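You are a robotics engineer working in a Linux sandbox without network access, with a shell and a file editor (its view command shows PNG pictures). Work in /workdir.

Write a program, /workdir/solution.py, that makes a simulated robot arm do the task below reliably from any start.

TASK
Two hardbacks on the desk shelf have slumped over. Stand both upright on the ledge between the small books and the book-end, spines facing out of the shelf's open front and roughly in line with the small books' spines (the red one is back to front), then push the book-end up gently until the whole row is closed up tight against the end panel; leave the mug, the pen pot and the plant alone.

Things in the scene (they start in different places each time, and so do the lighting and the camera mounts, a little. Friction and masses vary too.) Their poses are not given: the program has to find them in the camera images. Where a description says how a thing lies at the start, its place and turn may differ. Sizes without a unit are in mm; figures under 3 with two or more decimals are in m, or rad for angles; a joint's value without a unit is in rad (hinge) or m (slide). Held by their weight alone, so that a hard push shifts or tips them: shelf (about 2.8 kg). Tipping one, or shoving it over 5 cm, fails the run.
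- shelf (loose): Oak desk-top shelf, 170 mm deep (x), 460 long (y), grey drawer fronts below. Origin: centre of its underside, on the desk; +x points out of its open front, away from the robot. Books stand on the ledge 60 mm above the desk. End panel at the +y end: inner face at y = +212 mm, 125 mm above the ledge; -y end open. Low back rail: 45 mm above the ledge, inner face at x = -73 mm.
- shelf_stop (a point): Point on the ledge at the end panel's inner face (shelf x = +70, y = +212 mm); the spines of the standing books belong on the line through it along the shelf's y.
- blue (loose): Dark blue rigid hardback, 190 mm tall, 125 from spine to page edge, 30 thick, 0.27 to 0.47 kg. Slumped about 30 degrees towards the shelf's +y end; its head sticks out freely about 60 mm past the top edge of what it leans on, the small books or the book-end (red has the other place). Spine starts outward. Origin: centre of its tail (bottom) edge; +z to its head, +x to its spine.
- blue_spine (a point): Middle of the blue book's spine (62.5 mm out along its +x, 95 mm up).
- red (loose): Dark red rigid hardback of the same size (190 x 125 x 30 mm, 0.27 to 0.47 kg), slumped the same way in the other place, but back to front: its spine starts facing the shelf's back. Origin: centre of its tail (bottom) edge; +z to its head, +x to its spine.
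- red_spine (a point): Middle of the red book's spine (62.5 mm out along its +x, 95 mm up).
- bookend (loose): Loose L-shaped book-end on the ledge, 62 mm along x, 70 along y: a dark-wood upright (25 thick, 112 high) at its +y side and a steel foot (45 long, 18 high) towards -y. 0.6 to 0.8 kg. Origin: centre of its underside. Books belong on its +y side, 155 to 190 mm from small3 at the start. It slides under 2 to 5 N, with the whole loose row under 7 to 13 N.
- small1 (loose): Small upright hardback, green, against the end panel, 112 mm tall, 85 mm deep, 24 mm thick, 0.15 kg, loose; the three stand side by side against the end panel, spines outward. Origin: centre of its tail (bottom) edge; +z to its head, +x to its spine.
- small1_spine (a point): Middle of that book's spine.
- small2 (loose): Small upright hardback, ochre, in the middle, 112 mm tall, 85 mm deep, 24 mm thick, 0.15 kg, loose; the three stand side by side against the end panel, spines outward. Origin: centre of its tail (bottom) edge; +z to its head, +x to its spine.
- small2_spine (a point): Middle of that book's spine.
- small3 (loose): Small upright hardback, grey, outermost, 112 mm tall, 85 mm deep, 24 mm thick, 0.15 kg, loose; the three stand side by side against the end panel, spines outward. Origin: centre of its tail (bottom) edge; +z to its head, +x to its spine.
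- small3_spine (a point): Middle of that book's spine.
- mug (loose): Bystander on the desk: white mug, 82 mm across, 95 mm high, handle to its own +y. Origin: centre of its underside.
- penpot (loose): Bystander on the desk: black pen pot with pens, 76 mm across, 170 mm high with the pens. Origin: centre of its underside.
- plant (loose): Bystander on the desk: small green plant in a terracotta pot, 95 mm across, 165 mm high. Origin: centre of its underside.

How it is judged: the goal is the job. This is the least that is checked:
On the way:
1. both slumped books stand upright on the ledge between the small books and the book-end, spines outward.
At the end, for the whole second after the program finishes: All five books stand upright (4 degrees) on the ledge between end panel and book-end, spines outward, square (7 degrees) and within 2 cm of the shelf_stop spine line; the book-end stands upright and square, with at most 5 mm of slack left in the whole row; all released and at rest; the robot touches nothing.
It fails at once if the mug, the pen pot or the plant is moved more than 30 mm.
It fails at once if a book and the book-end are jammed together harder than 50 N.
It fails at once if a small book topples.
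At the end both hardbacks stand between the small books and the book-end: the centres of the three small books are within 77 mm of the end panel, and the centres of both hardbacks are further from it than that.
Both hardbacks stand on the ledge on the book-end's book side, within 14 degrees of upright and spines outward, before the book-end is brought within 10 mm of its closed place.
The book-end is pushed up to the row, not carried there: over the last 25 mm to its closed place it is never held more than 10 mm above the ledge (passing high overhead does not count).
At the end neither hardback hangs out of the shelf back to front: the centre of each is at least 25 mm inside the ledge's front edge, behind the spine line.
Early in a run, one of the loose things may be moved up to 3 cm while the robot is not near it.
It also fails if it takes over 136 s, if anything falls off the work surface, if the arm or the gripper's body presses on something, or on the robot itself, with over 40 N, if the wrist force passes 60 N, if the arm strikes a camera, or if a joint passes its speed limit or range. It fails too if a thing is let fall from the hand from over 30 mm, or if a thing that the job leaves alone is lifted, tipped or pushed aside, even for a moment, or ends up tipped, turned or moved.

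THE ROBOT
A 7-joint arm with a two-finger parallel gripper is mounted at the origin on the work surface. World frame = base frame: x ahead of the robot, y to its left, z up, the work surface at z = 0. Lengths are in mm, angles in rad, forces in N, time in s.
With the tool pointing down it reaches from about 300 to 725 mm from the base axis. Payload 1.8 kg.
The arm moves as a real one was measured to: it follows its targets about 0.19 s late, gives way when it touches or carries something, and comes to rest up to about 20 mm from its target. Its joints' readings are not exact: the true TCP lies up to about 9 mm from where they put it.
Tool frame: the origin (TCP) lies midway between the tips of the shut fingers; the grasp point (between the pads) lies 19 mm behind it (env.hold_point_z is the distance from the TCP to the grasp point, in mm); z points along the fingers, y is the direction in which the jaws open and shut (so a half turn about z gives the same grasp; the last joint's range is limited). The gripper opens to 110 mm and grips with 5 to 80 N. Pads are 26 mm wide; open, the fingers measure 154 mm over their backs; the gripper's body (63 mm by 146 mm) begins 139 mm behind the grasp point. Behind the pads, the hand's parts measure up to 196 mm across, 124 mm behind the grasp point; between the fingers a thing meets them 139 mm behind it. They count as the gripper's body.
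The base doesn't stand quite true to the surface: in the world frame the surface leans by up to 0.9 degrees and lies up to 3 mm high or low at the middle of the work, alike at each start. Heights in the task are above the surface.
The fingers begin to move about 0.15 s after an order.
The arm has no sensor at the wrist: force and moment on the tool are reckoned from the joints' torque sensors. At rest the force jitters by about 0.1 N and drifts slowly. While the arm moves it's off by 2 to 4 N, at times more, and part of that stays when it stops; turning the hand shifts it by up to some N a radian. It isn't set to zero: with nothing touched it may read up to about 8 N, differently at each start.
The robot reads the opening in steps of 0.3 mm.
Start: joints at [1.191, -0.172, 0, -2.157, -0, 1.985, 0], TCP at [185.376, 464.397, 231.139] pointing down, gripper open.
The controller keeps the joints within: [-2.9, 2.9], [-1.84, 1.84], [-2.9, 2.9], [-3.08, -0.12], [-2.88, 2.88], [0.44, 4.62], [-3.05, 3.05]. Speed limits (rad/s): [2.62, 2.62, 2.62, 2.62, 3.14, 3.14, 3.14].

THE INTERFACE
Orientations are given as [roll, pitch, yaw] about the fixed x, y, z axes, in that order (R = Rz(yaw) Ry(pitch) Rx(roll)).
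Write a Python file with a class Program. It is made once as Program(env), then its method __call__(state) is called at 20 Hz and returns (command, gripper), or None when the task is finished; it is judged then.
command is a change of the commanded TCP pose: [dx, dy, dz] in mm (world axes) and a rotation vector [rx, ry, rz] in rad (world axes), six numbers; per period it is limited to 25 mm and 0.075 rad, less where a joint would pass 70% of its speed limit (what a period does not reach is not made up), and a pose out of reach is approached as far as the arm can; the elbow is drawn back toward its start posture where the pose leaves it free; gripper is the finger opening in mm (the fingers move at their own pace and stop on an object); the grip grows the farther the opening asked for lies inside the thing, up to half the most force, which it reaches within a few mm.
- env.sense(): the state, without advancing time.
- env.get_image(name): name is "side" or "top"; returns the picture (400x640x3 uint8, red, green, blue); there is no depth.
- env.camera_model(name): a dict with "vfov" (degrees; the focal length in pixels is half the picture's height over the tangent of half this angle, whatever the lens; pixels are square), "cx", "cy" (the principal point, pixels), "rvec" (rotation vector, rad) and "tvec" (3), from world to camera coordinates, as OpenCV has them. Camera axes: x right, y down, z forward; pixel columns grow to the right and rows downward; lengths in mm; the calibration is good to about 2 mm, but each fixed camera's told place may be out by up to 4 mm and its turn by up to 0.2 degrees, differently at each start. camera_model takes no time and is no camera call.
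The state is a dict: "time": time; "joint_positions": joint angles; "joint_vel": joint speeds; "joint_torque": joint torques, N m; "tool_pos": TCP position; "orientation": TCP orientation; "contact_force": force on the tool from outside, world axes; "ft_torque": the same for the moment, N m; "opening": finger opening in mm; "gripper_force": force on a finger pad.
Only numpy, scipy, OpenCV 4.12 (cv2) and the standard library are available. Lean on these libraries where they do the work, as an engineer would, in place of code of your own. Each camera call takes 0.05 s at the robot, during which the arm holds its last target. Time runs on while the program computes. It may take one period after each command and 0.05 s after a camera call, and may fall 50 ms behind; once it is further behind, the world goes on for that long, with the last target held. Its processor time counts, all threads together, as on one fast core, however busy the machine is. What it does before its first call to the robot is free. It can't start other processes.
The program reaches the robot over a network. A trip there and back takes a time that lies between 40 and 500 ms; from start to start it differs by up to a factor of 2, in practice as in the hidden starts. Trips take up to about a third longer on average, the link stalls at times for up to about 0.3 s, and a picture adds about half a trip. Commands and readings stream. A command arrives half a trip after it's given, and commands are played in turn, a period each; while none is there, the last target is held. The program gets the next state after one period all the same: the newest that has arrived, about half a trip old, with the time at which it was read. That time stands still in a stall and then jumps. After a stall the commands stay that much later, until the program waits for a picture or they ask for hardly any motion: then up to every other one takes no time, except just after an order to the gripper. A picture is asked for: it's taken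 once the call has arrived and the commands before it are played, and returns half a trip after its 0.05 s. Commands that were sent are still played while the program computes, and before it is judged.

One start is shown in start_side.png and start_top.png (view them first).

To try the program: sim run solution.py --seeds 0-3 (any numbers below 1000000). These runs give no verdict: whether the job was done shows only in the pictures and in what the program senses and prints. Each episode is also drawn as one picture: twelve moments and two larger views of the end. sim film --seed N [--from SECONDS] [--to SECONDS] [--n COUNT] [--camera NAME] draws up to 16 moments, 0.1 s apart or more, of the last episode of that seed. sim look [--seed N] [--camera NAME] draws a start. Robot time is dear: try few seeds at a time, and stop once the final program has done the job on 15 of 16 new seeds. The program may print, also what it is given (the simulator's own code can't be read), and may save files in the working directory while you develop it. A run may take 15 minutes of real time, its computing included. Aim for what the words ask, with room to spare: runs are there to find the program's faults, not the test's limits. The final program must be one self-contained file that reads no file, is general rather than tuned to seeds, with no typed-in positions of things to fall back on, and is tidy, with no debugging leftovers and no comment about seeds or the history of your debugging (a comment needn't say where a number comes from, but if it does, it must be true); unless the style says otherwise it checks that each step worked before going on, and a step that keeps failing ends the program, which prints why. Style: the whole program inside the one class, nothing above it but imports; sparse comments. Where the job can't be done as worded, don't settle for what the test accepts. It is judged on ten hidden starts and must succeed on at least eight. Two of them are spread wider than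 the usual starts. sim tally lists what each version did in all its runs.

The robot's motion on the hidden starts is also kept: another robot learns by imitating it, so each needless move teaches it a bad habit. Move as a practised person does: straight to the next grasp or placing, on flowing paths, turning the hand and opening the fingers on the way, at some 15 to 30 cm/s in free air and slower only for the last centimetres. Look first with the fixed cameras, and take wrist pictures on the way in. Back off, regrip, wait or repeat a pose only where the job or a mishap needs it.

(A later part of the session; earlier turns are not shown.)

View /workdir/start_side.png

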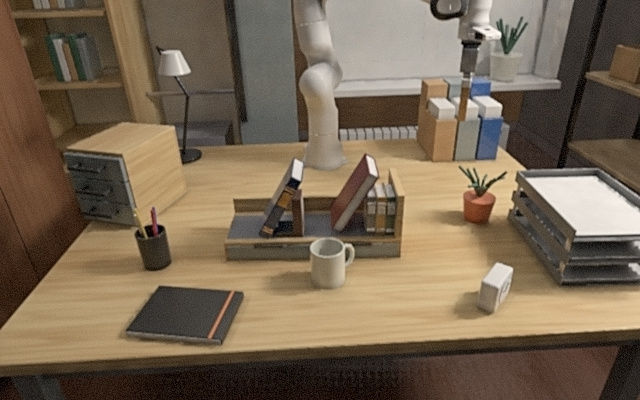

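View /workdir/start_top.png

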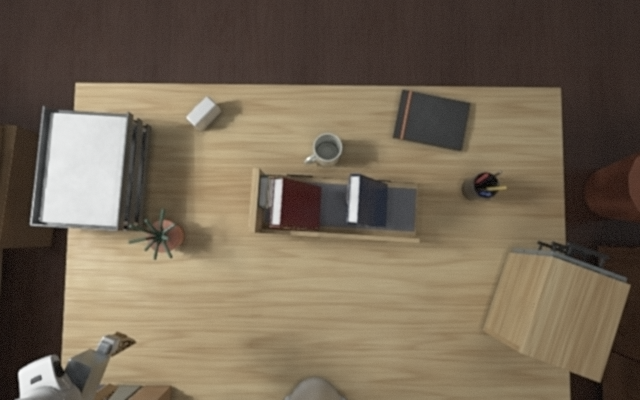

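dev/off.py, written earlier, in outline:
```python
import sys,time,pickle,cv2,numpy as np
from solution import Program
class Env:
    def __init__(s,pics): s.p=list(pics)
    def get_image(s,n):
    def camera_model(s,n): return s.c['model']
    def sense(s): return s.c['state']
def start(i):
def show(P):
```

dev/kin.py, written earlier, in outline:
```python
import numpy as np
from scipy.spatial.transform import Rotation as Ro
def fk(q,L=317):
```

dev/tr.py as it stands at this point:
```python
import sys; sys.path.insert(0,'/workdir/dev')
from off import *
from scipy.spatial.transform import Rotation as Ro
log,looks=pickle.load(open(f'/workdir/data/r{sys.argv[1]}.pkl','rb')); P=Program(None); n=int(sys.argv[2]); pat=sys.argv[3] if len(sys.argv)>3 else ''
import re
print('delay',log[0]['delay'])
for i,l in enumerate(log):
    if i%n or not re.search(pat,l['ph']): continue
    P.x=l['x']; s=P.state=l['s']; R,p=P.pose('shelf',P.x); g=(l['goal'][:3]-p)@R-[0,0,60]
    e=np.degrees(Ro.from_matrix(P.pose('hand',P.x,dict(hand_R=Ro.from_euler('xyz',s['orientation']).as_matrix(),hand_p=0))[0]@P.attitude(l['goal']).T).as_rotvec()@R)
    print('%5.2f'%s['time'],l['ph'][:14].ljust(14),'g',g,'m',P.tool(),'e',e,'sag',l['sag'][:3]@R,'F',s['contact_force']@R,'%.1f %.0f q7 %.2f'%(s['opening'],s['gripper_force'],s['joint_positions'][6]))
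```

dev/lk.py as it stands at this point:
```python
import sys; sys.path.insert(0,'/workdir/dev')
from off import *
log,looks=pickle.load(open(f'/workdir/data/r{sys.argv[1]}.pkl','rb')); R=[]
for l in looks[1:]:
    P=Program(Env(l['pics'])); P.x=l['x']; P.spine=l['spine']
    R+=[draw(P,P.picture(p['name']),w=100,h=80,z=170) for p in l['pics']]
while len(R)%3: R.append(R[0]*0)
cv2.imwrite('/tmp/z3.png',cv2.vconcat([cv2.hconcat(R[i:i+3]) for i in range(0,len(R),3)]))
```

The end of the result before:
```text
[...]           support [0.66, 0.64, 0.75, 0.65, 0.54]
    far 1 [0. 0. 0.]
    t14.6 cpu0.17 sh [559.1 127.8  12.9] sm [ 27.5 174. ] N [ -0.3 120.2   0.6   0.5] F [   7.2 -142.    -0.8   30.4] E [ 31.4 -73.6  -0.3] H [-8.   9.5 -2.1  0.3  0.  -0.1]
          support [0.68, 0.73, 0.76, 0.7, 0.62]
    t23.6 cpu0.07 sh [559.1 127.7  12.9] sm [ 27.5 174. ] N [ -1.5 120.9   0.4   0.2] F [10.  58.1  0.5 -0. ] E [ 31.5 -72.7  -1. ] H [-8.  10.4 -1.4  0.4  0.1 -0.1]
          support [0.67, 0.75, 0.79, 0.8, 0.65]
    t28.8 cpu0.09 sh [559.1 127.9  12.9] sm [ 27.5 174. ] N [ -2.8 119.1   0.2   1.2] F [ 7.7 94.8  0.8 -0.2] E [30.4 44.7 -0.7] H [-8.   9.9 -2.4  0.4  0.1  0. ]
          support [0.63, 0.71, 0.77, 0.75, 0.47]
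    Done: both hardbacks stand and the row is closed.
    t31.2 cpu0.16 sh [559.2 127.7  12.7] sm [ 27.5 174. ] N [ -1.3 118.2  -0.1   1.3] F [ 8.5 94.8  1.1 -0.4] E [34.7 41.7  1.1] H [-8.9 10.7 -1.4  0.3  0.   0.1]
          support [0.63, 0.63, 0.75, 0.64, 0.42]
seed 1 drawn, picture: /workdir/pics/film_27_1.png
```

```bash
cd /workdir; python3 dev/tr.py 0 3 'carry|push' | cut -c1-170; cat > dev/fin.py <<'E'
import sys; sys.path.insert(0,'/workdir/dev')
from off import *
R=[]
for a in sys.argv[1:]:
    s,k=a.split(':'); log,looks=pickle.load(open(f'/workdir/data/r{s}.pkl','rb')); l=looks[int(k)]
    P=Program(Env(l['pics'])); P.x=l['x']; P.spine=l['spine']
    for p in l['pics']:
        v=P.picture(p['name']); Rs,ps=P.pose('shelf',P.x); u,w=P.project(v,ps+Rs@[20,110,140],P.x).astype(int); Z=5
        im=cv2.resize(v['image'][w-55:w+55,u-55:u+55,::-1],None,fx=Z,fy=Z,interpolation=cv2.INTER_CUBIC); m=P.marks(v,P.THINGS+('hand',))
        for q in m['uv']: cv2.circle(im,tuple((((q-[u-55,w-55]+.5)*Z-.5)).round().astype(int)),1,(0,255,0),-1)
        cv2.putText(im,a,(5,20),0,.6,(255,255,0),2); R.append(im)
while len(R)%3: R.append(R[0]*0)
cv2.imwrite('/tmp/z3.png',cv2.vconcat([cv2.hconcat(R[i:i+3]) for i in range(0,len(R),3)]))
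E
python3 dev/fin.py 0:6 0:-1 1:-2 1:-1 3:-2 3:-1
```

View /tmp/z3.png

```text
delay 0.694682
 7.15 stand_up/carry g [ 17.3 139.4 144.3] m [ 16.5 138.8 144.9] e [-1.2  0.5 -0.6] sag [ 0.2  2.  -8.1] F [ 5.2  0.1 -6.7] 28.3 40 q7 0.74
 7.25 stand_up/carry g [ 17.3 139.3 151. ] m [ 16.5 138.7 144.9] e [-1.2  0.5 -0.6] sag [ 0.2  2.  -8.1] F [ 5.5  0.3 -7. ] 28.3 40 q7 0.74
 7.44 stand_up/carry g [ 17.3 136.6 168. ] m [ 16.5 138.6 144.9] e [-2.7  0.4 -0.6] sag [ 0.2  2.  -8.1] F [ 5.7  0.2 -6.9] 28.3 40 q7 0.74
 7.61 stand_up/carry g [ 17.3 128.  192. ] m [ 16.5 138.6 144.9] e [-7.6  0.5 -0.7] sag [ 0.2  2.  -8.1] F [ 5.8  0.3 -6.8] 28.3 40 q7 0.74
 7.74 stand_up/carry g [ 17.3 116.8 218.3] m [ 16.6 138.6 145. ] e [-14.    0.5  -0.8] sag [ 0.2  2.  -8.1] F [ 5.6 -0.1 -8.1] 28.3 40 q7 0.74
 7.88 stand_up/carry g [ 17.3 106.5 244. ] m [ 16.7 138.6 145.4] e [-20.1   0.2  -1.9] sag [ 0.   1.8 -7.9] F [  5.8  -0.3 -10.3] 28.3 40 q7 0.74
 8.00 stand_up/carry g [ 17.3 100.3 267.3] m [ 17.2 139.2 148.6] e [-24.6  -1.6  -7.3] sag [-0.   1.7 -7.8] F [  5.5   0.4 -11.4] 28.3 40 q7 0.74
 8.21 stand_up/carry g [ 17.3  97.1 288.1] m [ 22.9 135.5 174.1] e [-25.6  -4.5 -16.6] sag [ 0.3  1.8 -7.8] F [  5.4   0.7 -10.3] 28.3 40 q7 0.73
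 8.34 stand_up/carry g [ 17.   95.3 300.7] m [ 27.8 127.1 200.7] e [-23.   -5.8 -26.9] sag [ 0.8  1.9 -7.7] F [ 6.2  0.1 -9.1] 28.3 40 q7 0.69
 8.50 stand_up/carry g [ 16.2  95.  303. ] m [ 30.3 110.3 235.7] e [-16.4  -5.5 -37.9] sag [ 1.4  1.9 -7.4] F [ 7.2  0.4 -9.1] 28.3 40 q7 0.62
 8.64 stand_up/carry g [ 15.4  95.  303. ] m [ 27.8  95.9 263.2] e [-10.8  -4.4 -46.4] sag [ 1.9  1.6 -7.2] F [ 5.9 -1.3 -8.4] 28.3 40 q7 0.51
 8.81 stand_up/carry g [ 14.6  95.  303. ] m [ 22.1  87.3 287.1] e [ -6.   -2.3 -50.1] sag [ 2.1  1.2 -6.9] F [ 5.8  0.1 -9.2] 28.3 40 q7 0.32
 8.96 stand_up/carry g [ 13.8  95.  303. ] m [ 18.4  85.4 301.2] e [ -3.2  -1.  -52.2] sag [ 2.1  0.8 -6.7] F [ 5.  -0.2 -8.6] 28.3 40 q7 0.13
 9.08 stand_up/carry g [ 13.  95. 303.] m [ 16.7  85.2 306.2] e [ -2.1  -0.4 -54.9] sag [ 2.   0.5 -6.6] F [ 4.   0.5 -8.7] 28.3 40 q7 -0.03
 9.25 stand_up/carry g [ 12.2  95.  303. ] m [ 14.8  87.2 304.9] e [ -1.9  -0.1 -53.7] sag [ 2.   0.2 -6.6] F [ 4.2  2.6 -8.7] 28.3 40 q7 -0.25
 9.39 stand_up/carry g [ 11.4  95.  303. ] m [ 13.5  89.3 302.1] e [ -1.9   0.  -54.3] sag [ 1.9  0.  -6.6] F [  3.4   4.  -10. ] 28.3 40 q7 -0.44
 9.51 stand_up/carry g [ 10.6  95.  303. ] m [ 12.9  90.3 300.8] e [ -1.9   0.1 -56.9] sag [ 1.8 -0.1 -6.7] F [  3.5   3.6 -10.4] 28.3 40 q7 -0.60
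 9.70 stand_up/carry g [  9.7  95.  303. ] m [ 12.1  90.7 300.5] e [ -1.8   0.2 -53.6] sag [ 1.8 -0.2 -6.8] F [ 1.8  2.7 -9.5] 28.3 40 q7 -0.86
 9.84 stand_up/carry g [  8.9  95.  303. ] m [ 11.1  90.8 300.7] e [ -1.7   0.3 -54.3] sag [ 1.7 -0.3 -6.9] F [ 1.2  3.6 -8.4] 28.3 40 q7 -1.05
10.00 stand_up/carry g [  8.1  95.1 302.1] m [ 10.   91.2 300.8] e [ -1.6   0.3 -53.6] sag [ 1.7 -0.4 -6.9] F [-0.7  2.4 -9.2] 28.3 40 q7 -1.26
10.16 stand_up/carry g [  7.6  96.7 290.6] m [  8.9  91.5 300.7] e [ -1.6   0.4 -53. ] sag [ 1.6 -0.5 -7. ] F [-0.9  3.9 -8.7] 28.3 40 q7 -1.47
10.31 stand_up/carry g [  7.5 100.6 264.3] m [  8.   91.7 300.6] e [ -1.5   0.4 -51.6] sag [ 1.6 -0.6 -7.1] F [-1.6  1.9 -9. ] 28.3 40 q7 -1.67
10.44 stand_up/carry g [  7.5 105.4 238.3] m [  7.2  91.8 300.5] e [ -1.5   0.5 -45.9] sag [ 1.5 -0.7 -7.1] F [-2.9  2.4 -9.3] 28.3 40 q7 -1.85
10.59 stand_up/carry g [  7.5 110.3 216. ] m [  6.3  91.9 300.3] e [ -1.4   0.6 -34.7] sag [ 1.4 -0.8 -7.2] F [-3.   1.3 -8.6] 28.3 40 q7 -2.06
10.75 stand_up/carry g [  7.5 114.7 195.5] m [  6.2  93.  296.1] e [ -1.2   0.6 -22.5] sag [ 1.3 -0.9 -7.3] F [-4.3 -0.4 -7.4] 28.3 40 q7 -2.27
10.91 stand_up/carry g [  7.5 116.8 181.9] m [  7.4  96.7 278. ] e [ -1.    0.5 -11. ] sag [ 1.3 -1.  -7.4] F [-3.3 -0.8 -8.2] 28.3 40 q7 -2.46
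11.04 stand_up/carry g [  7.5 117.  174. ] m [  7.1 100.5 253.3] e [-1.   0.6 -4.5] sag [ 1.3 -1.  -7.6] F [-3.3 -1.9 -9.4] 28.3 40 q7 -2.57
11.20 stand_up/carry g [  7.5 117.  168. ] m [  4.1 104.6 225.3] e [-1.   0.7 -1.4] sag [ 1.2 -1.1 -7.9] F [ -4.2  -1.9 -10.6] 28.3 40 q7 -2.61
11.34 stand_up/carry g [  7.5 117.  163.3] m [  1.9 108.4 205.1] e [-1.   0.7 -0.6] sag [ 0.8 -1.3 -8. ] F [ -4.9  -1.8 -10.3] 28.3 40 q7 -2.62
11.43 stand_up/carry g [  7.5 117.  158.8] m [  1.5 110.7 194.4] e [-0.9  0.5 -0.4] sag [ 0.2 -1.7 -8.1] F [ 0.2 -3.  -8.6] 28.3 40 q7 -2.62
11.59 stand_up/carry g [  7.5 117.  155.8] m [  1.2 112.6 181.7] e [-0.8  0.5 -0.3] sag [-0.5 -2.1 -8.2] F [-3.7 -1.2 -9.3] 28.3 40 q7 -2.62
11.78 stand_up/carry g [  7.5 117.  155. ] m [  0.6 112.2 171.3] e [-0.8  0.5 -0.2] sag [-1.6 -2.9 -8.3] F [-2.7 -1.8 -9.4] 28.3 40 q7 -2.62
11.94 stand_up/carry g [  7.5 117.  154.3] m [  0.5 111.7 166.5] e [-0.7  0.4 -0.2] sag [-2.5 -3.7 -8.3] F [-2.6 -1.4 -9.4] 28.3 40 q7 -2.62
12.08 stand_up/carry g [  7.5 117.  153.3] m [  0.4 111.6 162.9] e [-0.7  0.3 -0.1] sag [-3.4 -4.4 -8.3] F [-2.9 -1.9 -9.4] 28.3 40 q7 -2.62
20.38 stand_up/carry g [-11.2 116.4 159.9] m [-15.  113.4 160.4] e [ 0.2 -0.1  0. ] sag [-1.1 -1.5 -7.8] F [-4.4 -1.5 -4.7] 28.3 40 q7 -2.60
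20.53 stand_up/carry g [-10.4 116.3 169.4] m [-15.  113.4 160.4] e [ 0.2 -0.1  0. ] sag [-1.1 -1.5 -7.8] F [-4.1 -1.4 -5. ] 28.3 40 q7 -2.60
20.66 stand_up/carry g [ -3.1 116.6 180.4] m [-15.  113.4 160.4] e [-0.  -0.1 -0.1] sag [-1.1 -1.5 -7.8] F [-4.3 -1.5 -5. ] 28.3 40 q7 -2.60
20.83 stand_up/carry g [  5.8 116.9 181.4] m [-15.  113.4 160.4] e [-0.3 -0.1 -0.2] sag [-1.1 -1.5 -7.8] F [-4.3 -1.6 -4.7] 28.3 40 q7 -2.60
20.93 stand_up/carry g [  7.5 117.  175.1] m [-15.  113.4 160.4] e [-0.4 -0.1 -0.2] sag [-1.5 -1.8 -7.6] F [-4.4 -1.4 -5.1] 28.3 40 q7 -2.60
21.13 stand_up/carry g [  7.5 117.  168.8] m [-13.2 113.7 162.3] e [-0.2 -0.3 -0.2] sag [-2.2 -2.4 -7.4] F [ -4.1  -1.7 -10. ] 28.3 40 q7 -2.60
21.27 stand_up/carry g [  7.5 117.  164. ] m [ -7.2 114.7 170.5] e [ 0.2 -0.8 -0.1] sag [-1.9 -2.6 -7.5] F [-4.1 -1.1 -9.1] 28.3 40 q7 -2.61
21.39 stand_up/carry g [  7.5 117.  159.5] m [ -1.2 114.6 177.9] e [ 0.6 -1.2 -0.1] sag [-1.3 -2.8 -8.1] F [-3.9 -1.8 -7.5] 28.3 40 q7 -2.62
21.57 stand_up/carry g [  7.5 117.  156.1] m [  3.4 113.1 177.1] e [ 0.7 -1.1 -0.1] sag [-1.3 -3.3 -8.8] F [-3.2 -1.2 -9.5] 28.3 40 q7 -2.63
21.72 stand_up/carry g [  7.5 117.  155. ] m [  2.3 112.3 169.8] e [ 0.4 -0.5 -0. ] sag [-2.3 -3.9 -9.8] F [-3.4 -1.4 -9.9] 28.3 40 q7 -2.63
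21.88 stand_up/carry g [  7.5 117.  154.7] m [  1.1 111.6 162.5] e [-0.   0.2 -0. ] sag [ -3.7  -4.7 -10. ] F [-3.4 -1.4 -8.8] 28.3 40 q7 -2.63
27.29 stand_up/carry g [ -3.7 -52.7 144.4] m [ -4.1 -53.6 143.7] e [-0.8  0.5 -0.4] sag [-4.2  3.7 -7.4] F [-3.1 -2.2 -5.9] 28.3 40 q7 -2.46
27.45 stand_up/carry g [ -3.7 -52.8 151.3] m [ -4.3 -53.8 143.7] e [-0.8  0.4 -0.4] sag [-4.2  3.7 -7.4] F [-3.1 -2.3 -6.2] 28.3 40 q7 -2.46
27.61 stand_up/carry g [ -3.7 -53.5 171.3] m [ -4.3 -53.7 143.7] e [-1.8  0.4 -0.4] sag [-4.2  3.7 -7.4] F [-3.1 -2.2 -6.1] 28.3 40 q7 -2.46
27.68 stand_up/carry g [ -3.7 -55.6 204.9] m [ -4.3 -53.7 143.7] e [-5.1  0.4 -0.3] sag [-4.2  3.7 -7.4] F [-3.1 -2.  -6.2] 28.3 40 q7 -2.46
27.90 stand_up/carry g [ -3.7 -58.3 243. ] m [ -4.3 -53.7 143.7] e [-9.4  0.4 -0.1] sag [-4.2  3.7 -7.4] F [-3.2 -2.5 -7.5] 28.3 40 q7 -2.46
28.03 stand_up/carry g [ -3.7 -59.3 272.1] m [ -4.2 -53.7 144.2] e [-14.4   0.4  -0. ] sag [-4.4  3.5 -7.3] F [-3.3 -2.6 -9. ] 28.3 40 q7 -2.46
28.18 stand_up/carry g [ -3.7 -57.4 285.8] m [ -3.1 -53.1 148.3] e [-20.2  -0.1  -0.1] sag [-4.4  3.4 -7.3] F [ -4.   -1.9 -11. ] 28.3 40 q7 -2.46
28.33 stand_up/carry g [ -3.4 -53.3 294.1] m [  2.  -52.2 167.5] e [-24.9  -1.1  -0.1] sag [-4.   3.5 -7.3] F [ -2.9  -1.2 -10.4] 28.3 40 q7 -2.48
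28.42 stand_up/carry g [ -0.9 -35.9 299.1] m [  3.7 -52.8 185.6] e [-27.1  -1.2  -0.2] sag [-3.6  3.5 -7.3] F [ -3.8  -1.1 -10.3] 28.3 40 q7 -2.51
28.42 stand_up/carry g [  4.1  -2.4 297.6] m [  3.7 -52.8 185.6] e [-27.8  -1.2  -0.3] sag [-3.3  3.6 -7.3] F [ -3.8  -1.1 -10.3] 28.3 40 q7 -2.51
28.81 stand_up/carry g [  7.1  28.3 281.7] m [  3.9 -61.7 279.2] e [-14.9  -1.8  -0.8] sag [-2.9  3.5 -7.3] F [-4.3 -1.2 -7.6] 28.3 40 q7 -2.71
28.96 stand_up/carry g [  7.5  47.6 254.8] m [  2.2 -65.8 289.5] e [-11.9  -1.8  -0.8] sag [-2.5  3.  -7. ] F [-3.8 -3.7 -7.7] 28.3 40 q7 -2.75
29.10 stand_up/carry g [  7.5  54.1 230.4] m [ -1.8 -60.4 288.6] e [-9.  -0.7 -0.6] sag [-2.3  3.  -6.7] F [-3.4 -2.4 -9.1] 28.3 40 q7 -2.78
29.26 stand_up/carry g [  7.5  55.6 208. ] m [ -5.  -52.2 290. ] e [-4.5  0.4 -0.6] sag [-2.4  3.4 -7.4] F [-3.6 -4.  -9.7] 28.3 40 q7 -2.82
29.35 stand_up/carry g [  7.5  56.6 189.3] m [ -4.4 -43.5 293.1] e [-2.7  0.3 -0.7] sag [-2.7  3.3 -8.3] F [-3.5 -3.9 -8.2] 28.3 40 q7 -2.83
29.56 stand_up/carry g [  7.5  56.9 178.4] m [ -2.3  -4.9 292.2] e [-1.1 -0.2  0.4] sag [-3.2  2.9 -9. ] F [-4.8 -2.3 -7.4] 28.3 40 q7 -2.80
29.67 stand_up/carry g [  7.5  56.9 171.4] m [ -0.4  19.1 280.2] e [-1.1 -0.3  0.8] sag [-3.7  2.3 -9.4] F [-3.2 -1.1 -8.6] 28.3 40 q7 -2.77
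29.85 stand_up/carry g [  7.5  56.9 166. ] m [  3.7  45.  246.1] e [-1.4  0.1  1.1] sag [-3.9  1.9 -9.5] F [-3.3  0.1 -9.2] 28.3 40 q7 -2.74
29.98 stand_up/carry g [  7.5  56.9 161.5] m [  5.5  48.6 221.2] e [-1.6  0.4  1.1] sag [-4.   1.5 -9.6] F [-2.7 -1.7 -9.1] 28.3 40 q7 -2.73
30.12 stand_up/carry g [  7.5  56.9 157.4] m [  5.4  48.9 200.4] e [-1.6  0.5  1.1] sag [-4.1  0.8 -9.6] F [-3.5 -1.7 -9.2] 28.3 40 q7 -2.73
30.15 stand_up/carry g [  7.5  56.9 155.3] m [  5.3  48.9 197.4] e [-1.6  0.5  1.1] sag [-4.2  0.1 -9.6] F [-3.3 -1.7 -9. ] 28.3 40 q7 -2.73
30.45 stand_up/carry g [  7.5  56.9 155. ] m [  3.4  48.5 175.8] e [-1.4  0.5  1.1] sag [-4.8 -1.1 -9.7] F [-2.8 -1.8 -9.4] 28.3 40 q7 -2.73
30.61 stand_up/carry g [  7.5  56.9 154. ] m [  3.5  48.4 170.9] e [-1.2  0.3  1. ] sag [-5.4 -2.2 -9.7] F [-2.6 -1.9 -8.8] 28.3 40 q7 -2.73
30.73 stand_up/carry g [  7.5  56.9 152.9] m [  3.7  48.5 167.7] e [-1.1  0.3  0.9] sag [-5.9 -3.1 -9.7] F [-3.3 -1.8 -8.4] 28.3 40 q7 -2.73
30.89 stand_up/carry g [  7.5  56.9 151.9] m [  4.   48.8 163.4] e [-1.   0.3  0.9] sag [-6.2 -3.8 -9.7] F [-3.5 -2.3 -7.7] 28.3 40 q7 -2.73
31.04 stand_up/carry g [  7.5  56.9 150.8] m [  4.   49.3 159.6] e [-0.9  0.2  0.8] sag [-6.3 -4.  -9.7] F [-3.2 -2.5 -8.7] 28.3 40 q7 -2.73
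34.93 close_row/push g [ 13.8 -80.2  34.7] m [ 11.1 -81.1  40.9] e [ 0.4  0.4 -0.2] sag [-6.1 -1.2 -3.1] F [ 0.5  4.2 -3.7] 40.1 0 q7 -1.70
35.09 close_row/push g [ 14.1 -75.3  33.7] m [ 11.1 -81.1  40.9] e [ 0.4  0.4 -0.2] sag [-6.  -1.2 -3.1] F [ 0.5  4.1 -3.7] 40.1 0 q7 -1.70
35.24 close_row/push g [ 14.1 -67.   33.3] m [ 11.1 -81.1  40.9] e [ 0.4  0.4 -0.2] sag [-6.  -1.2 -3.1] F [ 0.4  4.  -3.7] 40.1 0 q7 -1.70
35.39 close_row/push g [ 14.2 -57.9  33.1] m [ 11.4 -81.1  41. ] e [ 0.4  0.4 -0.2] sag [-6.  -1.2 -3.1] F [ 0.4  3.9 -4. ] 40.1 0 q7 -1.70
35.54 close_row/push g [ 14.2 -48.9  33.1] m [ 12.9 -79.6  41. ] e [ 0.3  0.1 -0.1] sag [-5.7 -1.2 -2.8] F [ 0.3  3.1 -4. ] 40.1 0 q7 -1.70
35.63 close_row/push g [ 14.2 -39.9  33. ] m [ 13.3 -77.5  40.5] e [ 0.3 -0.1  0.1] sag [-5.5 -1.2 -2.2] F [ 0.4  3.3 -4.3] 40.1 0 q7 -1.70
35.83 close_row/push g [ 14.2 -30.9  33. ] m [ 13.5 -69.4  38.7] e [ 0.3 -0.4  0.8] sag [-5.7 -1.2 -1.2] F [-0.9  2.9 -4.2] 40.1 0 q7 -1.70
35.97 close_row/push g [ 14.2 -21.9  33. ] m [ 14.1 -64.1  38.1] e [ 0.3 -0.5  0.9] sag [-5.9 -1.2 -0.6] F [-1.1 -1.  -2. ] 40.1 2 q7 -1.69
36.12 close_row/push g [ 14.2 -12.9  33. ] m [ 14.5 -60.1  38.2] e [ 0.3 -0.6  0.7] sag [-5.8 -1.2 -0.1] F [-0.1 -1.1 -2.4] 40.1 2 q7 -1.68
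36.28 close_row/push g [14.2 -3.9 33. ] m [ 14.9 -52.5  38. ] e [ 0.2 -0.7  0.6] sag [-5.7 -1.2  0.3] F [ 0.4 -0.3 -3.3] 40.1 2 q7 -1.66
36.42 close_row/push g [14.2  5.1 33. ] m [ 14.9 -45.   37.8] e [ 0.2 -0.8  0.5] sag [-5.6 -1.2  0.6] F [-0.4 -0.6 -3.3] 40.1 2 q7 -1.64
36.57 close_row/push g [14.2 14.1 33. ] m [ 14.8 -37.7  37.5] e [ 0.2 -0.8  0.3] sag [-5.5 -1.2  0.9] F [ 0.1 -0.6 -2.3] 40.1 2 q7 -1.63
36.73 close_row/push g [14.2 23.1 33. ] m [ 14.3 -29.   37. ] e [ 0.2 -0.8  0.1] sag [-5.5 -1.2  1.1] F [-0.4 -0.9 -2.8] 40.1 3 q7 -1.61
36.89 close_row/push g [14.2 32.1 33. ] m [ 14.  -19.   36.6] e [ 0.2 -0.8 -0. ] sag [-5.5 -1.2  1.4] F [ 1.1 -0.4 -1.9] 40.1 3 q7 -1.59
37.03 close_row/push g [14.2 41.1 33. ] m [ 13.8 -10.3  36.4] e [ 0.2 -0.7 -0.1] sag [-5.7 -1.2  1.7] F [ 1.1 -0.7 -3.4] 40.1 2 q7 -1.57
37.17 close_row/push g [14.2 49.  33. ] m [13.6 -1.7 36.2] e [ 0.2 -0.6 -0.1] sag [-5.8 -1.2  2. ] F [ 0.9 -1.9 -1.7] 40.1 3 q7 -1.55
37.30 close_row/push g [14.2 54.7 33. ] m [13.9  4.9 36.3] e [ 0.3 -0.6 -0.3] sag [-5.8 -1.2  2.3] F [ 0.8 -2.6 -1.8] 40.1 3 q7 -1.54
37.48 close_row/push g [14.2 58.8 33. ] m [14.3 14.8 36.2] e [ 0.3 -0.5 -0.3] sag [-5.8 -1.2  2.6] F [ 1.3 -2.8 -1.5] 40.1 3 q7 -1.52
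37.58 close_row/push g [14.2 61.5 33. ] m [14.5 20.4 36.2] e [ 0.4 -0.4 -0.3] sag [-5.7 -1.2  2.9] F [ 1.1 -3.2 -1.6] 40.1 3 q7 -1.51
37.74 close_row/push g [14.2 63.6 33. ] m [14.7 28.4 36.1] e [ 0.3 -0.4 -0.3] sag [-5.6 -1.2  3.1] F [ 0.1 -4.3 -0.1] 40.1 4 q7 -1.49
37.90 close_row/push g [14.2 65.4 33. ] m [15.  34.6 36.1] e [ 0.2 -0.3 -0.4] sag [-5.4 -1.2  3.4] F [-0.4 -4.6  0.2] 40.1 5 q7 -1.47
38.09 close_row/push g [14.2 67.5 33. ] m [15.2 35.4 36.1] e [-0.1 -0.3 -0.4] sag [-5.2 -1.2  3.5] F [-2.3 -6.6  1.9] 40.1 6 q7 -1.46
38.22 close_row/push g [14.2 69.9 33. ] m [15.2 35.4 36.1] e [-0.3 -0.3 -0.5] sag [-5.1 -1.2  3.6] F [-2.  -7.6  2. ] 40.1 6 q7 -1.46
38.39 close_row/push g [14.2 72.  33. ] m [15.2 35.5 36.2] e [-0.4 -0.4 -0.5] sag [-5.1 -1.2  3.6] F [-1.9 -8.2  2.2] 40.1 7 q7 -1.45
38.50 close_row/push g [14.2 73.8 33. ] m [15.2 35.7 36.2] e [-0.5 -0.4 -0.5] sag [-5.2 -1.2  3.7] F [-1.4 -8.3  1.8] 40.1 7 q7 -1.45
38.63 close_row/push g [14.2 75.6 33. ] m [15.3 35.9 36.2] e [-0.6 -0.4 -0.5] sag [-5.3 -1.2  3.7] F [-2.  -8.9  2. ] 40.1 7 q7 -1.45
38.76 close_row/push g [14.2 77.4 33. ] m [15.3 36.2 36.3] e [-0.7 -0.4 -0.5] sag [-5.5 -1.2  3.9] F [-1.6 -9.8  2.4] 40.1 8 q7 -1.44
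38.97 close_row/push g [14.2 79.2 33. ] m [15.3 36.6 36.3] e [-0.7 -0.4 -0.6] sag [-5.4 -1.2  4.3] F [ -1.9 -10.5   2.5] 40.1 8 q7 -1.44
39.12 close_row/push g [14.2 81.  33. ] m [15.4 36.9 36.3] e [-0.7 -0.4 -0.6] sag [-5.1 -1.2  4.7] F [ -2.5 -10.9   2.9] 40.1 9 q7 -1.44
39.26 close_row/push g [14.2 82.8 33. ] m [15.4 37.2 36.3] e [-0.7 -0.4 -0.7] sag [-4.7 -1.2  5.1] F [ -2.5 -11.4   3.1] 40.1 9 q7 -1.44
39.43 close_row/push g [14.2 84.6 33. ] m [15.5 37.8 36.3] e [-0.7 -0.4 -0.7] sag [-4.3 -1.2  5.3] F [ -2.6 -12.1   3.6] 40.1 10 q7 -1.44
39.57 close_row/push g [14.2 86.4 33. ] m [15.7 38.3 36.3] e [-0.7 -0.4 -0.7] sag [-4.  -1.2  5.3] F [ -3.8 -12.6   4.4] 40.1 10 q7 -1.43
39.71 close_row/push g [14.2 88.2 33. ] m [15.7 38.3 36.3] e [-0.9 -0.4 -0.7] sag [-4.  -1.2  4.9] F [ -3.8 -13.4   4.8] 40.1 10 q7 -1.43
43.48 close_row/push g [26.9 18.1 34.7] m [19.7 12.8 36.1] e [-1.1  1.5  1.7] sag [-5.2 -3.4 -4. ] F [ 0.1  4.2 -4.8] 40.1 0 q7 -1.52
43.69 close_row/push g [27.1 20.5 33.7] m [19.8 12.8 36.1] e [-1.1  1.5  1.7] sag [-5.2 -3.4 -4. ] F [-0.   4.4 -4.7] 40.1 0 q7 -1.52
43.82 close_row/push g [27.1 27.7 33.3] m [19.8 12.8 36.1] e [-1.1  1.5  1.7] sag [-5.1 -3.4 -4. ] F [ 0.   4.5 -4.7] 40.1 0 q7 -1.52
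44.01 close_row/push g [27.1 36.3 33.1] m [19.8 12.8 36.1] e [-1.1  1.5  1.7] sag [-5.1 -3.4 -3.9] F [-0.   4.2 -4.8] 40.1 0 q7 -1.52
44.16 close_row/push g [27.2 44.8 33.1] m [23.2 13.  36.8] e [-1.   1.   1.3] sag [-4.9 -3.4 -3.7] F [-0.1  4.1 -5.5] 40.1 0 q7 -1.51
44.32 close_row/push g [27.2 50.6 33. ] m [26.7 14.6 37. ] e [-0.7  0.4  0.8] sag [-4.4 -3.4 -3.1] F [-0.3  3.9 -5.4] 40.1 0 q7 -1.51
44.47 close_row/push g [27.2 54.2 33. ] m [27.6 19.  37. ] e [-0.6  0.1  0.5] sag [-4.  -3.4 -2.6] F [-0.   3.5 -5.8] 40.1 0 q7 -1.50
44.62 close_row/push g [27.2 56.5 33. ] m [27.3 27.2 37.7] e [-0.5 -0.1  0.3] sag [-4.  -3.4 -2. ] F [-0.1  3.4 -4.7] 40.1 0 q7 -1.49
44.73 close_row/push g [27.2 58.3 33. ] m [26.4 34.4 37.9] e [-0.4 -0.2  0.3] sag [-4.2 -3.4 -1.5] F [-0.8  2.1 -5.4] 40.1 1 q7 -1.47
44.91 close_row/push g [27.2 60.1 33. ] m [26.  36.5 37.7] e [-0.4 -0.2  0.1] sag [-4.6 -3.4 -1. ] F [-0.4 -1.8 -3.5] 40.1 3 q7 -1.46
45.02 close_row/push g [27.2 61.9 33. ] m [25.9 36.7 37.7] e [-0.4 -0.2 -0. ] sag [-5.1 -3.4 -0.7] F [-0.2 -3.2 -3.3] 40.1 3 q7 -1.46
45.22 close_row/push g [27.2 63.8 33. ] m [25.7 37.6 37.6] e [-0.4 -0.2 -0.1] sag [-5.5 -3.4 -0.7] F [-0.2 -3.8 -2.9] 40.1 3 q7 -1.46
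45.34 close_row/push g [27.2 65.6 33. ] m [25.4 38.9 37.6] e [-0.4 -0.2 -0.1] sag [-5.8 -3.4 -0.7] F [-0.5 -3.7 -2.7] 40.1 4 q7 -1.46
45.50 close_row/push g [27.2 67.4 33. ] m [25.  40.4 37.5] e [-0.4 -0.2 -0.1] sag [-5.8 -3.4 -0.7] F [-0.6 -4.4 -2.2] 40.1 4 q7 -1.45
45.56 close_row/push g [27.2 69.2 33. ] m [24.9 40.9 37.5] e [-0.4 -0.2 -0.1] sag [-5.7 -3.4 -0.6] F [-0.5 -4.4 -1.9] 40.1 4 q7 -1.45
45.81 close_row/push g [27.2 71.  33. ] m [24.6 42.4 37.4] e [-0.4 -0.2 -0.2] sag [-5.5 -3.4 -0.2] F [-0.7 -4.7 -1.3] 40.1 4 q7 -1.45
45.93 close_row/push g [27.2 72.8 33. ] m [24.6 43.1 37.4] e [-0.4 -0.2 -0.2] sag [-5.4 -3.4  0.4] F [-1.  -5.4 -0.7] 40.1 5 q7 -1.45
46.08 close_row/push g [27.2 74.6 33. ] m [24.6 43.2 37.4] e [-0.4 -0.2 -0.2] sag [-5.5 -3.4  1. ] F [-1.2 -6.  -0.7] 40.1 5 q7 -1.45
```

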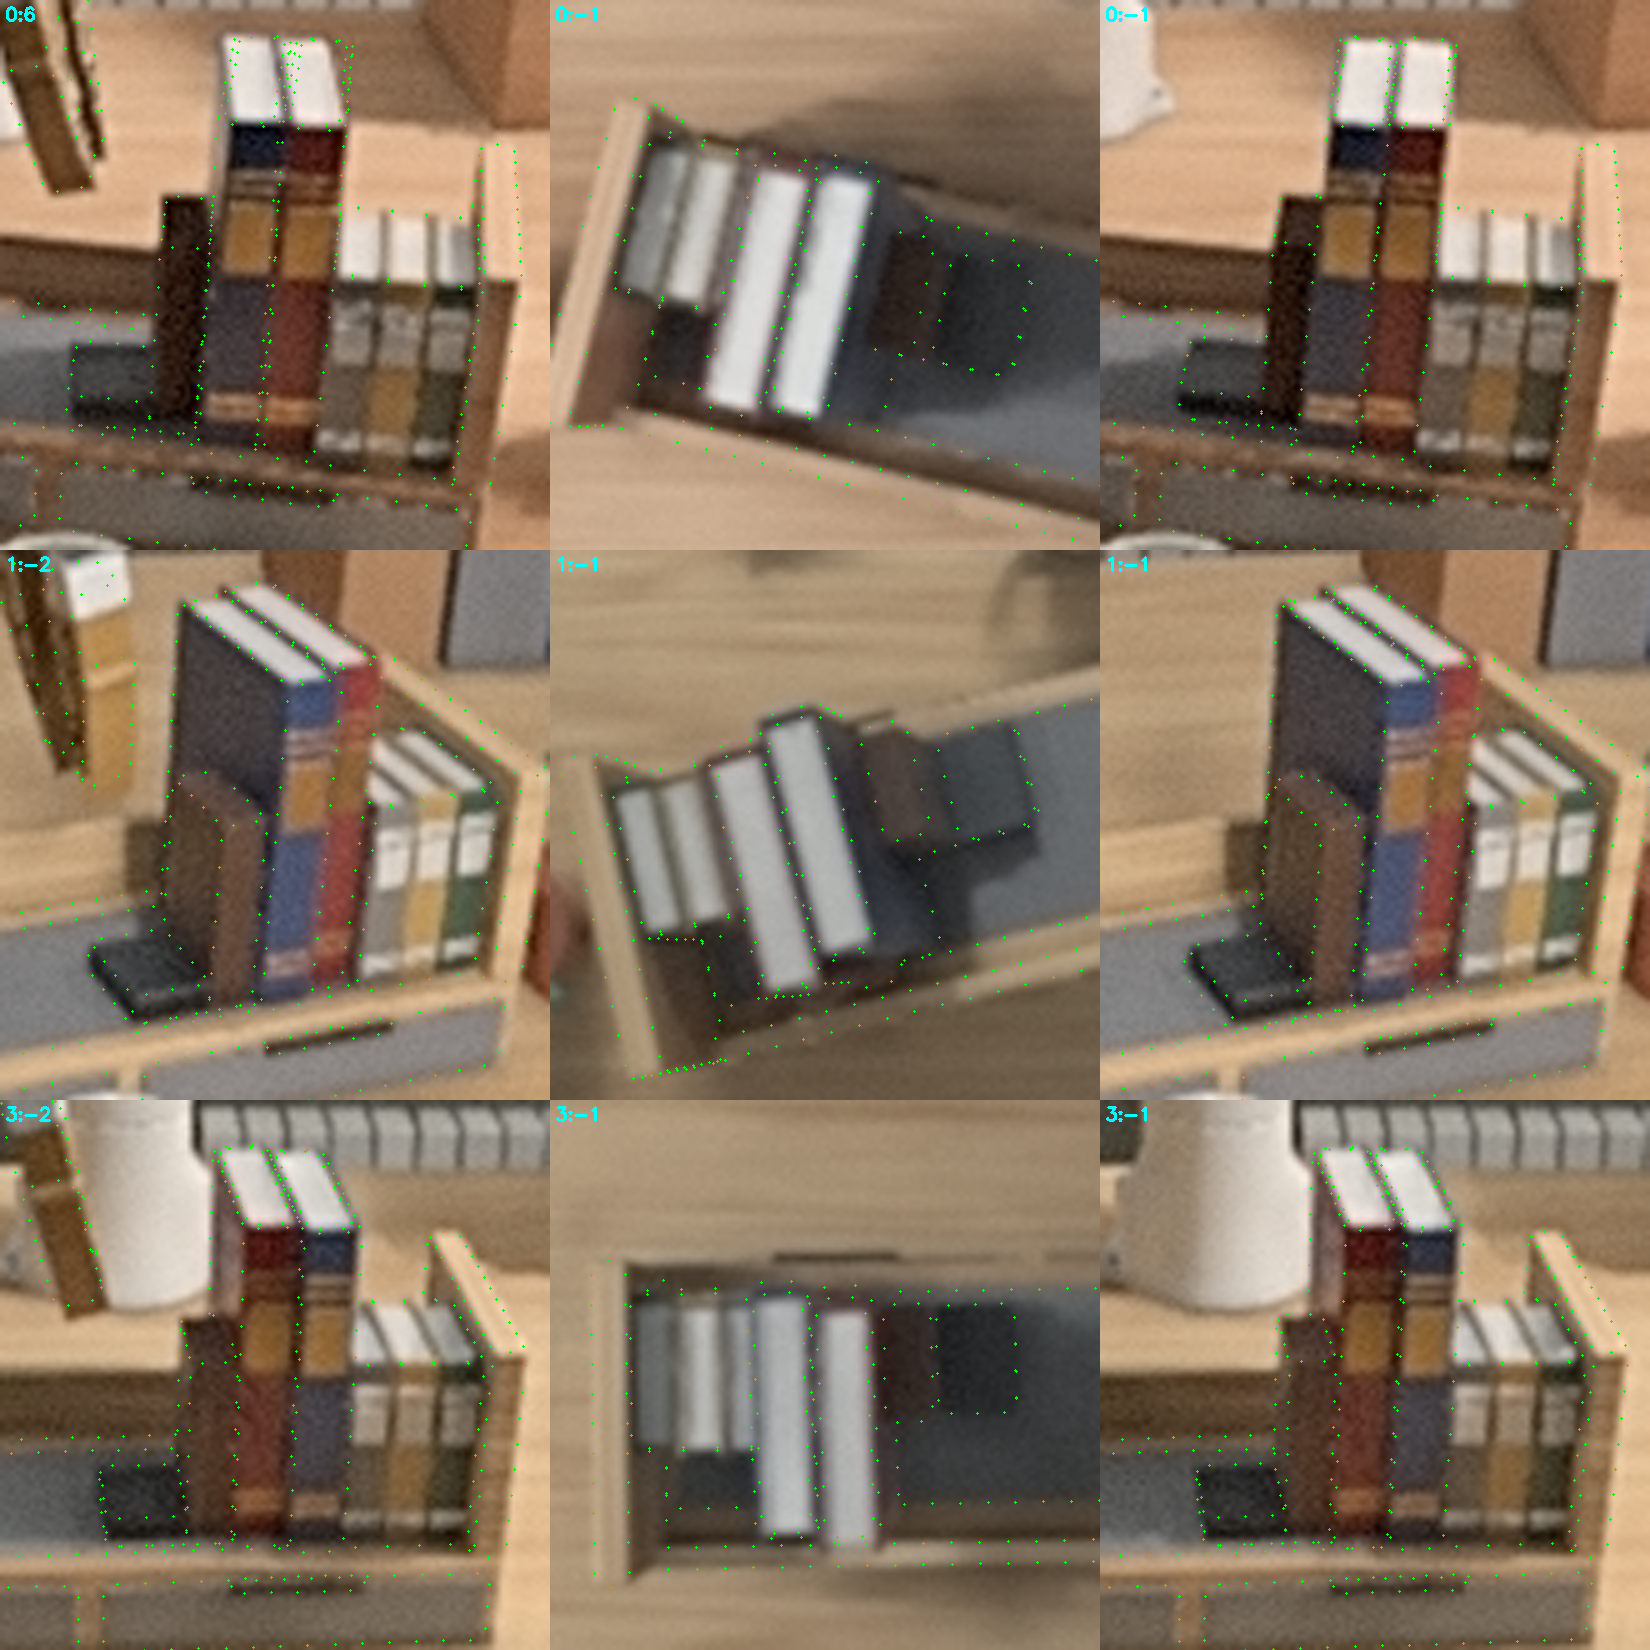

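```bash
cd /workdir; cat > dev/ident.py <<'E'
import sys; sys.path.insert(0,'/workdir/dev')
from off import *
from kin import fk
from scipy.spatial.transform import Rotation as Ro
from scipy.optimize import minimize_scalar
np.set_printoptions(precision=2)
S=np.array([1,1,1,200,200,200.])
def data(seed,D):
    log,looks=pickle.load(open(f'/workdir/data/r{seed}.pkl','rb'))
    tc=np.array([l['clock'] for l in log]); A=[];Y=[];PH=[]; s=np.zeros(7); qp=None; tl=-1
    P=np.array([l['sent'] for l in log]); R=Ro.from_matrix([l['sentR'] for l in log])
    for l in log:
        st=l['s']; q=st['joint_positions']
        if st['time']==tl: continue
        tl=st['time']
        if qp is not None: s=np.clip(s+(q-qp)/.002,-1,1)
        qp=q; ph=l['ph']
        k=np.searchsorted(tc,st['time']-D)
        if k<1 or k>=len(tc): continue
        f=np.clip((st['time']-D-(tc[k]-.05))/.05,0,1)
        p=P[k-1]*(1-f)+P[k]*f; r=Ro.from_rotvec((R[k]*R[k-1].inv()).as_rotvec()*f)*R[k-1]
        e=np.r_[st['tool_pos']-p,(Ro.from_euler('xyz',st['orientation'])*r.inv()).as_rotvec()]*S
        J=fk(q,348.3)[2]; Js=J*S[:,None]
        if st['gripper_force']>.5 and (st['gripper_force']<30 or st['tool_pos'][2]<225): continue
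        F=np.array([0,0,-3.7])*(st['gripper_force']>30)
        A.append(np.c_[Js*s*.01,Js*st['joint_vel'],Js*(J[:3].T@F/1000)*.01,Js*.01]); Y.append(e); PH.append(abs(st['joint_vel']).max())
    return np.array(A),np.array(Y),np.array(PH)
for seed in sys.argv[1:]:
    best=None
    for D in np.arange(.45,1,.05):
        A,Y,v=data(seed,D); w=1/(1+(v/.25)**2)
        M=(A*w[:,None,None]).reshape(-1,A.shape[2]); y=(Y*w[:,None]).ravel()
        c=np.linalg.solve(M.T@M+np.eye(M.shape[1])*3,M.T@y); r=np.sqrt(np.mean((M@c-y)**2))
        if best is None or r<best[0]: best=(r,D,c,(Y-A@c)[v<.2].std(0),Y[v<.2].std(0),Y[v<.2].mean(0))
    print(seed,'D',best[1],'res',best[3],'raw',best[4],'mean',best[5]); print(best[2].reshape(4,7))
E
python3 dev/ident.py 0 1 3; python3 dev/fin.py 0:5; python3 - <<'E'
import sys; sys.path.insert(0,'/workdir/dev')
from off import *
R=[]
for s,k in((0,0),(0,5),(1,3),(3,3)):
    log,looks=pickle.load(open(f'/workdir/data/r{s}.pkl','rb')); l=looks[k]; P=Program(Env(l['pics'])); P.x=l['x']; P.spine=l['spine']; v=P.picture('side')
    u,w=P.project(v,P.pose('bookend',P.x)[1]+[0,0,50],P.x).astype(int); Z=9
    im=cv2.resize((255*(v['image'][w-36:w+36,u-25:u+25,::-1]/255.)**.7).astype(np.uint8),None,fx=Z,fy=Z,interpolation=cv2.INTER_CUBIC); m=P.marks(v,['bookend'])
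    for q in m['uv']: cv2.circle(im,tuple((((q-[u-25,w-36]+.5)*Z-.5)).round().astype(int)),2,(0,255,0),-1)
    R.append(im)
cv2.imwrite('/tmp/z3.png',cv2.hconcat(R))
E
```

View /tmp/z3.png

```text
0 D 0.75 res [3.1  2.97 3.17 1.55 1.76 1.34] raw [3.69 3.87 3.6  2.85 2.41 1.96] mean [-3.28 -0.05 -3.86 -0.81  3.39 -0.36]
[[-0.17  0.01 -0.03 -0.02 -0.91 -0.88 -1.04]
 [ 0.14 -0.   -0.05  0.01  0.03  0.03  0.03]
 [ 0.    0.34  3.86 -0.02 -0.68  3.03  0.  ]
 [-0.1   0.57  0.04  0.11  0.3  -0.72  0.13]]
1 D 0.6 res [2.23 1.8  1.86 1.34 1.65 0.62] raw [3.01 3.   3.01 2.21 2.12 2.22] mean [-3.71 -0.54 -3.95 -1.62  3.51 -0.58]
[[-0.01 -0.01  0.11 -0.07 -1.41 -0.35 -0.9 ]
 [-0.02 -0.04 -0.02 -0.03 -0.02 -0.04 -0.01]
 [ 0.    0.37  0.55  0.2   1.08  0.33  0.  ]
 [-0.16  0.87  0.15  0.63  0.1  -1.    0.05]]
3 D 0.7 res [2.07 1.87 1.92 1.02 1.7  1.05] raw [3.6  4.16 2.39 2.31 2.61 2.27] mean [-4.41  0.3  -2.22 -0.71  4.01 -1.48]
[[-0.07 -0.06  0.19  0.29 -1.72 -0.09 -0.9 ]
 [ 0.01 -0.06  0.02 -0.07  0.02 -0.06 -0.01]
 [ 0.    0.58  0.3   0.14 -0.41  0.64 -0.  ]
 [-0.7   0.82  0.62  0.76  0.24 -1.46  0.03]]
```

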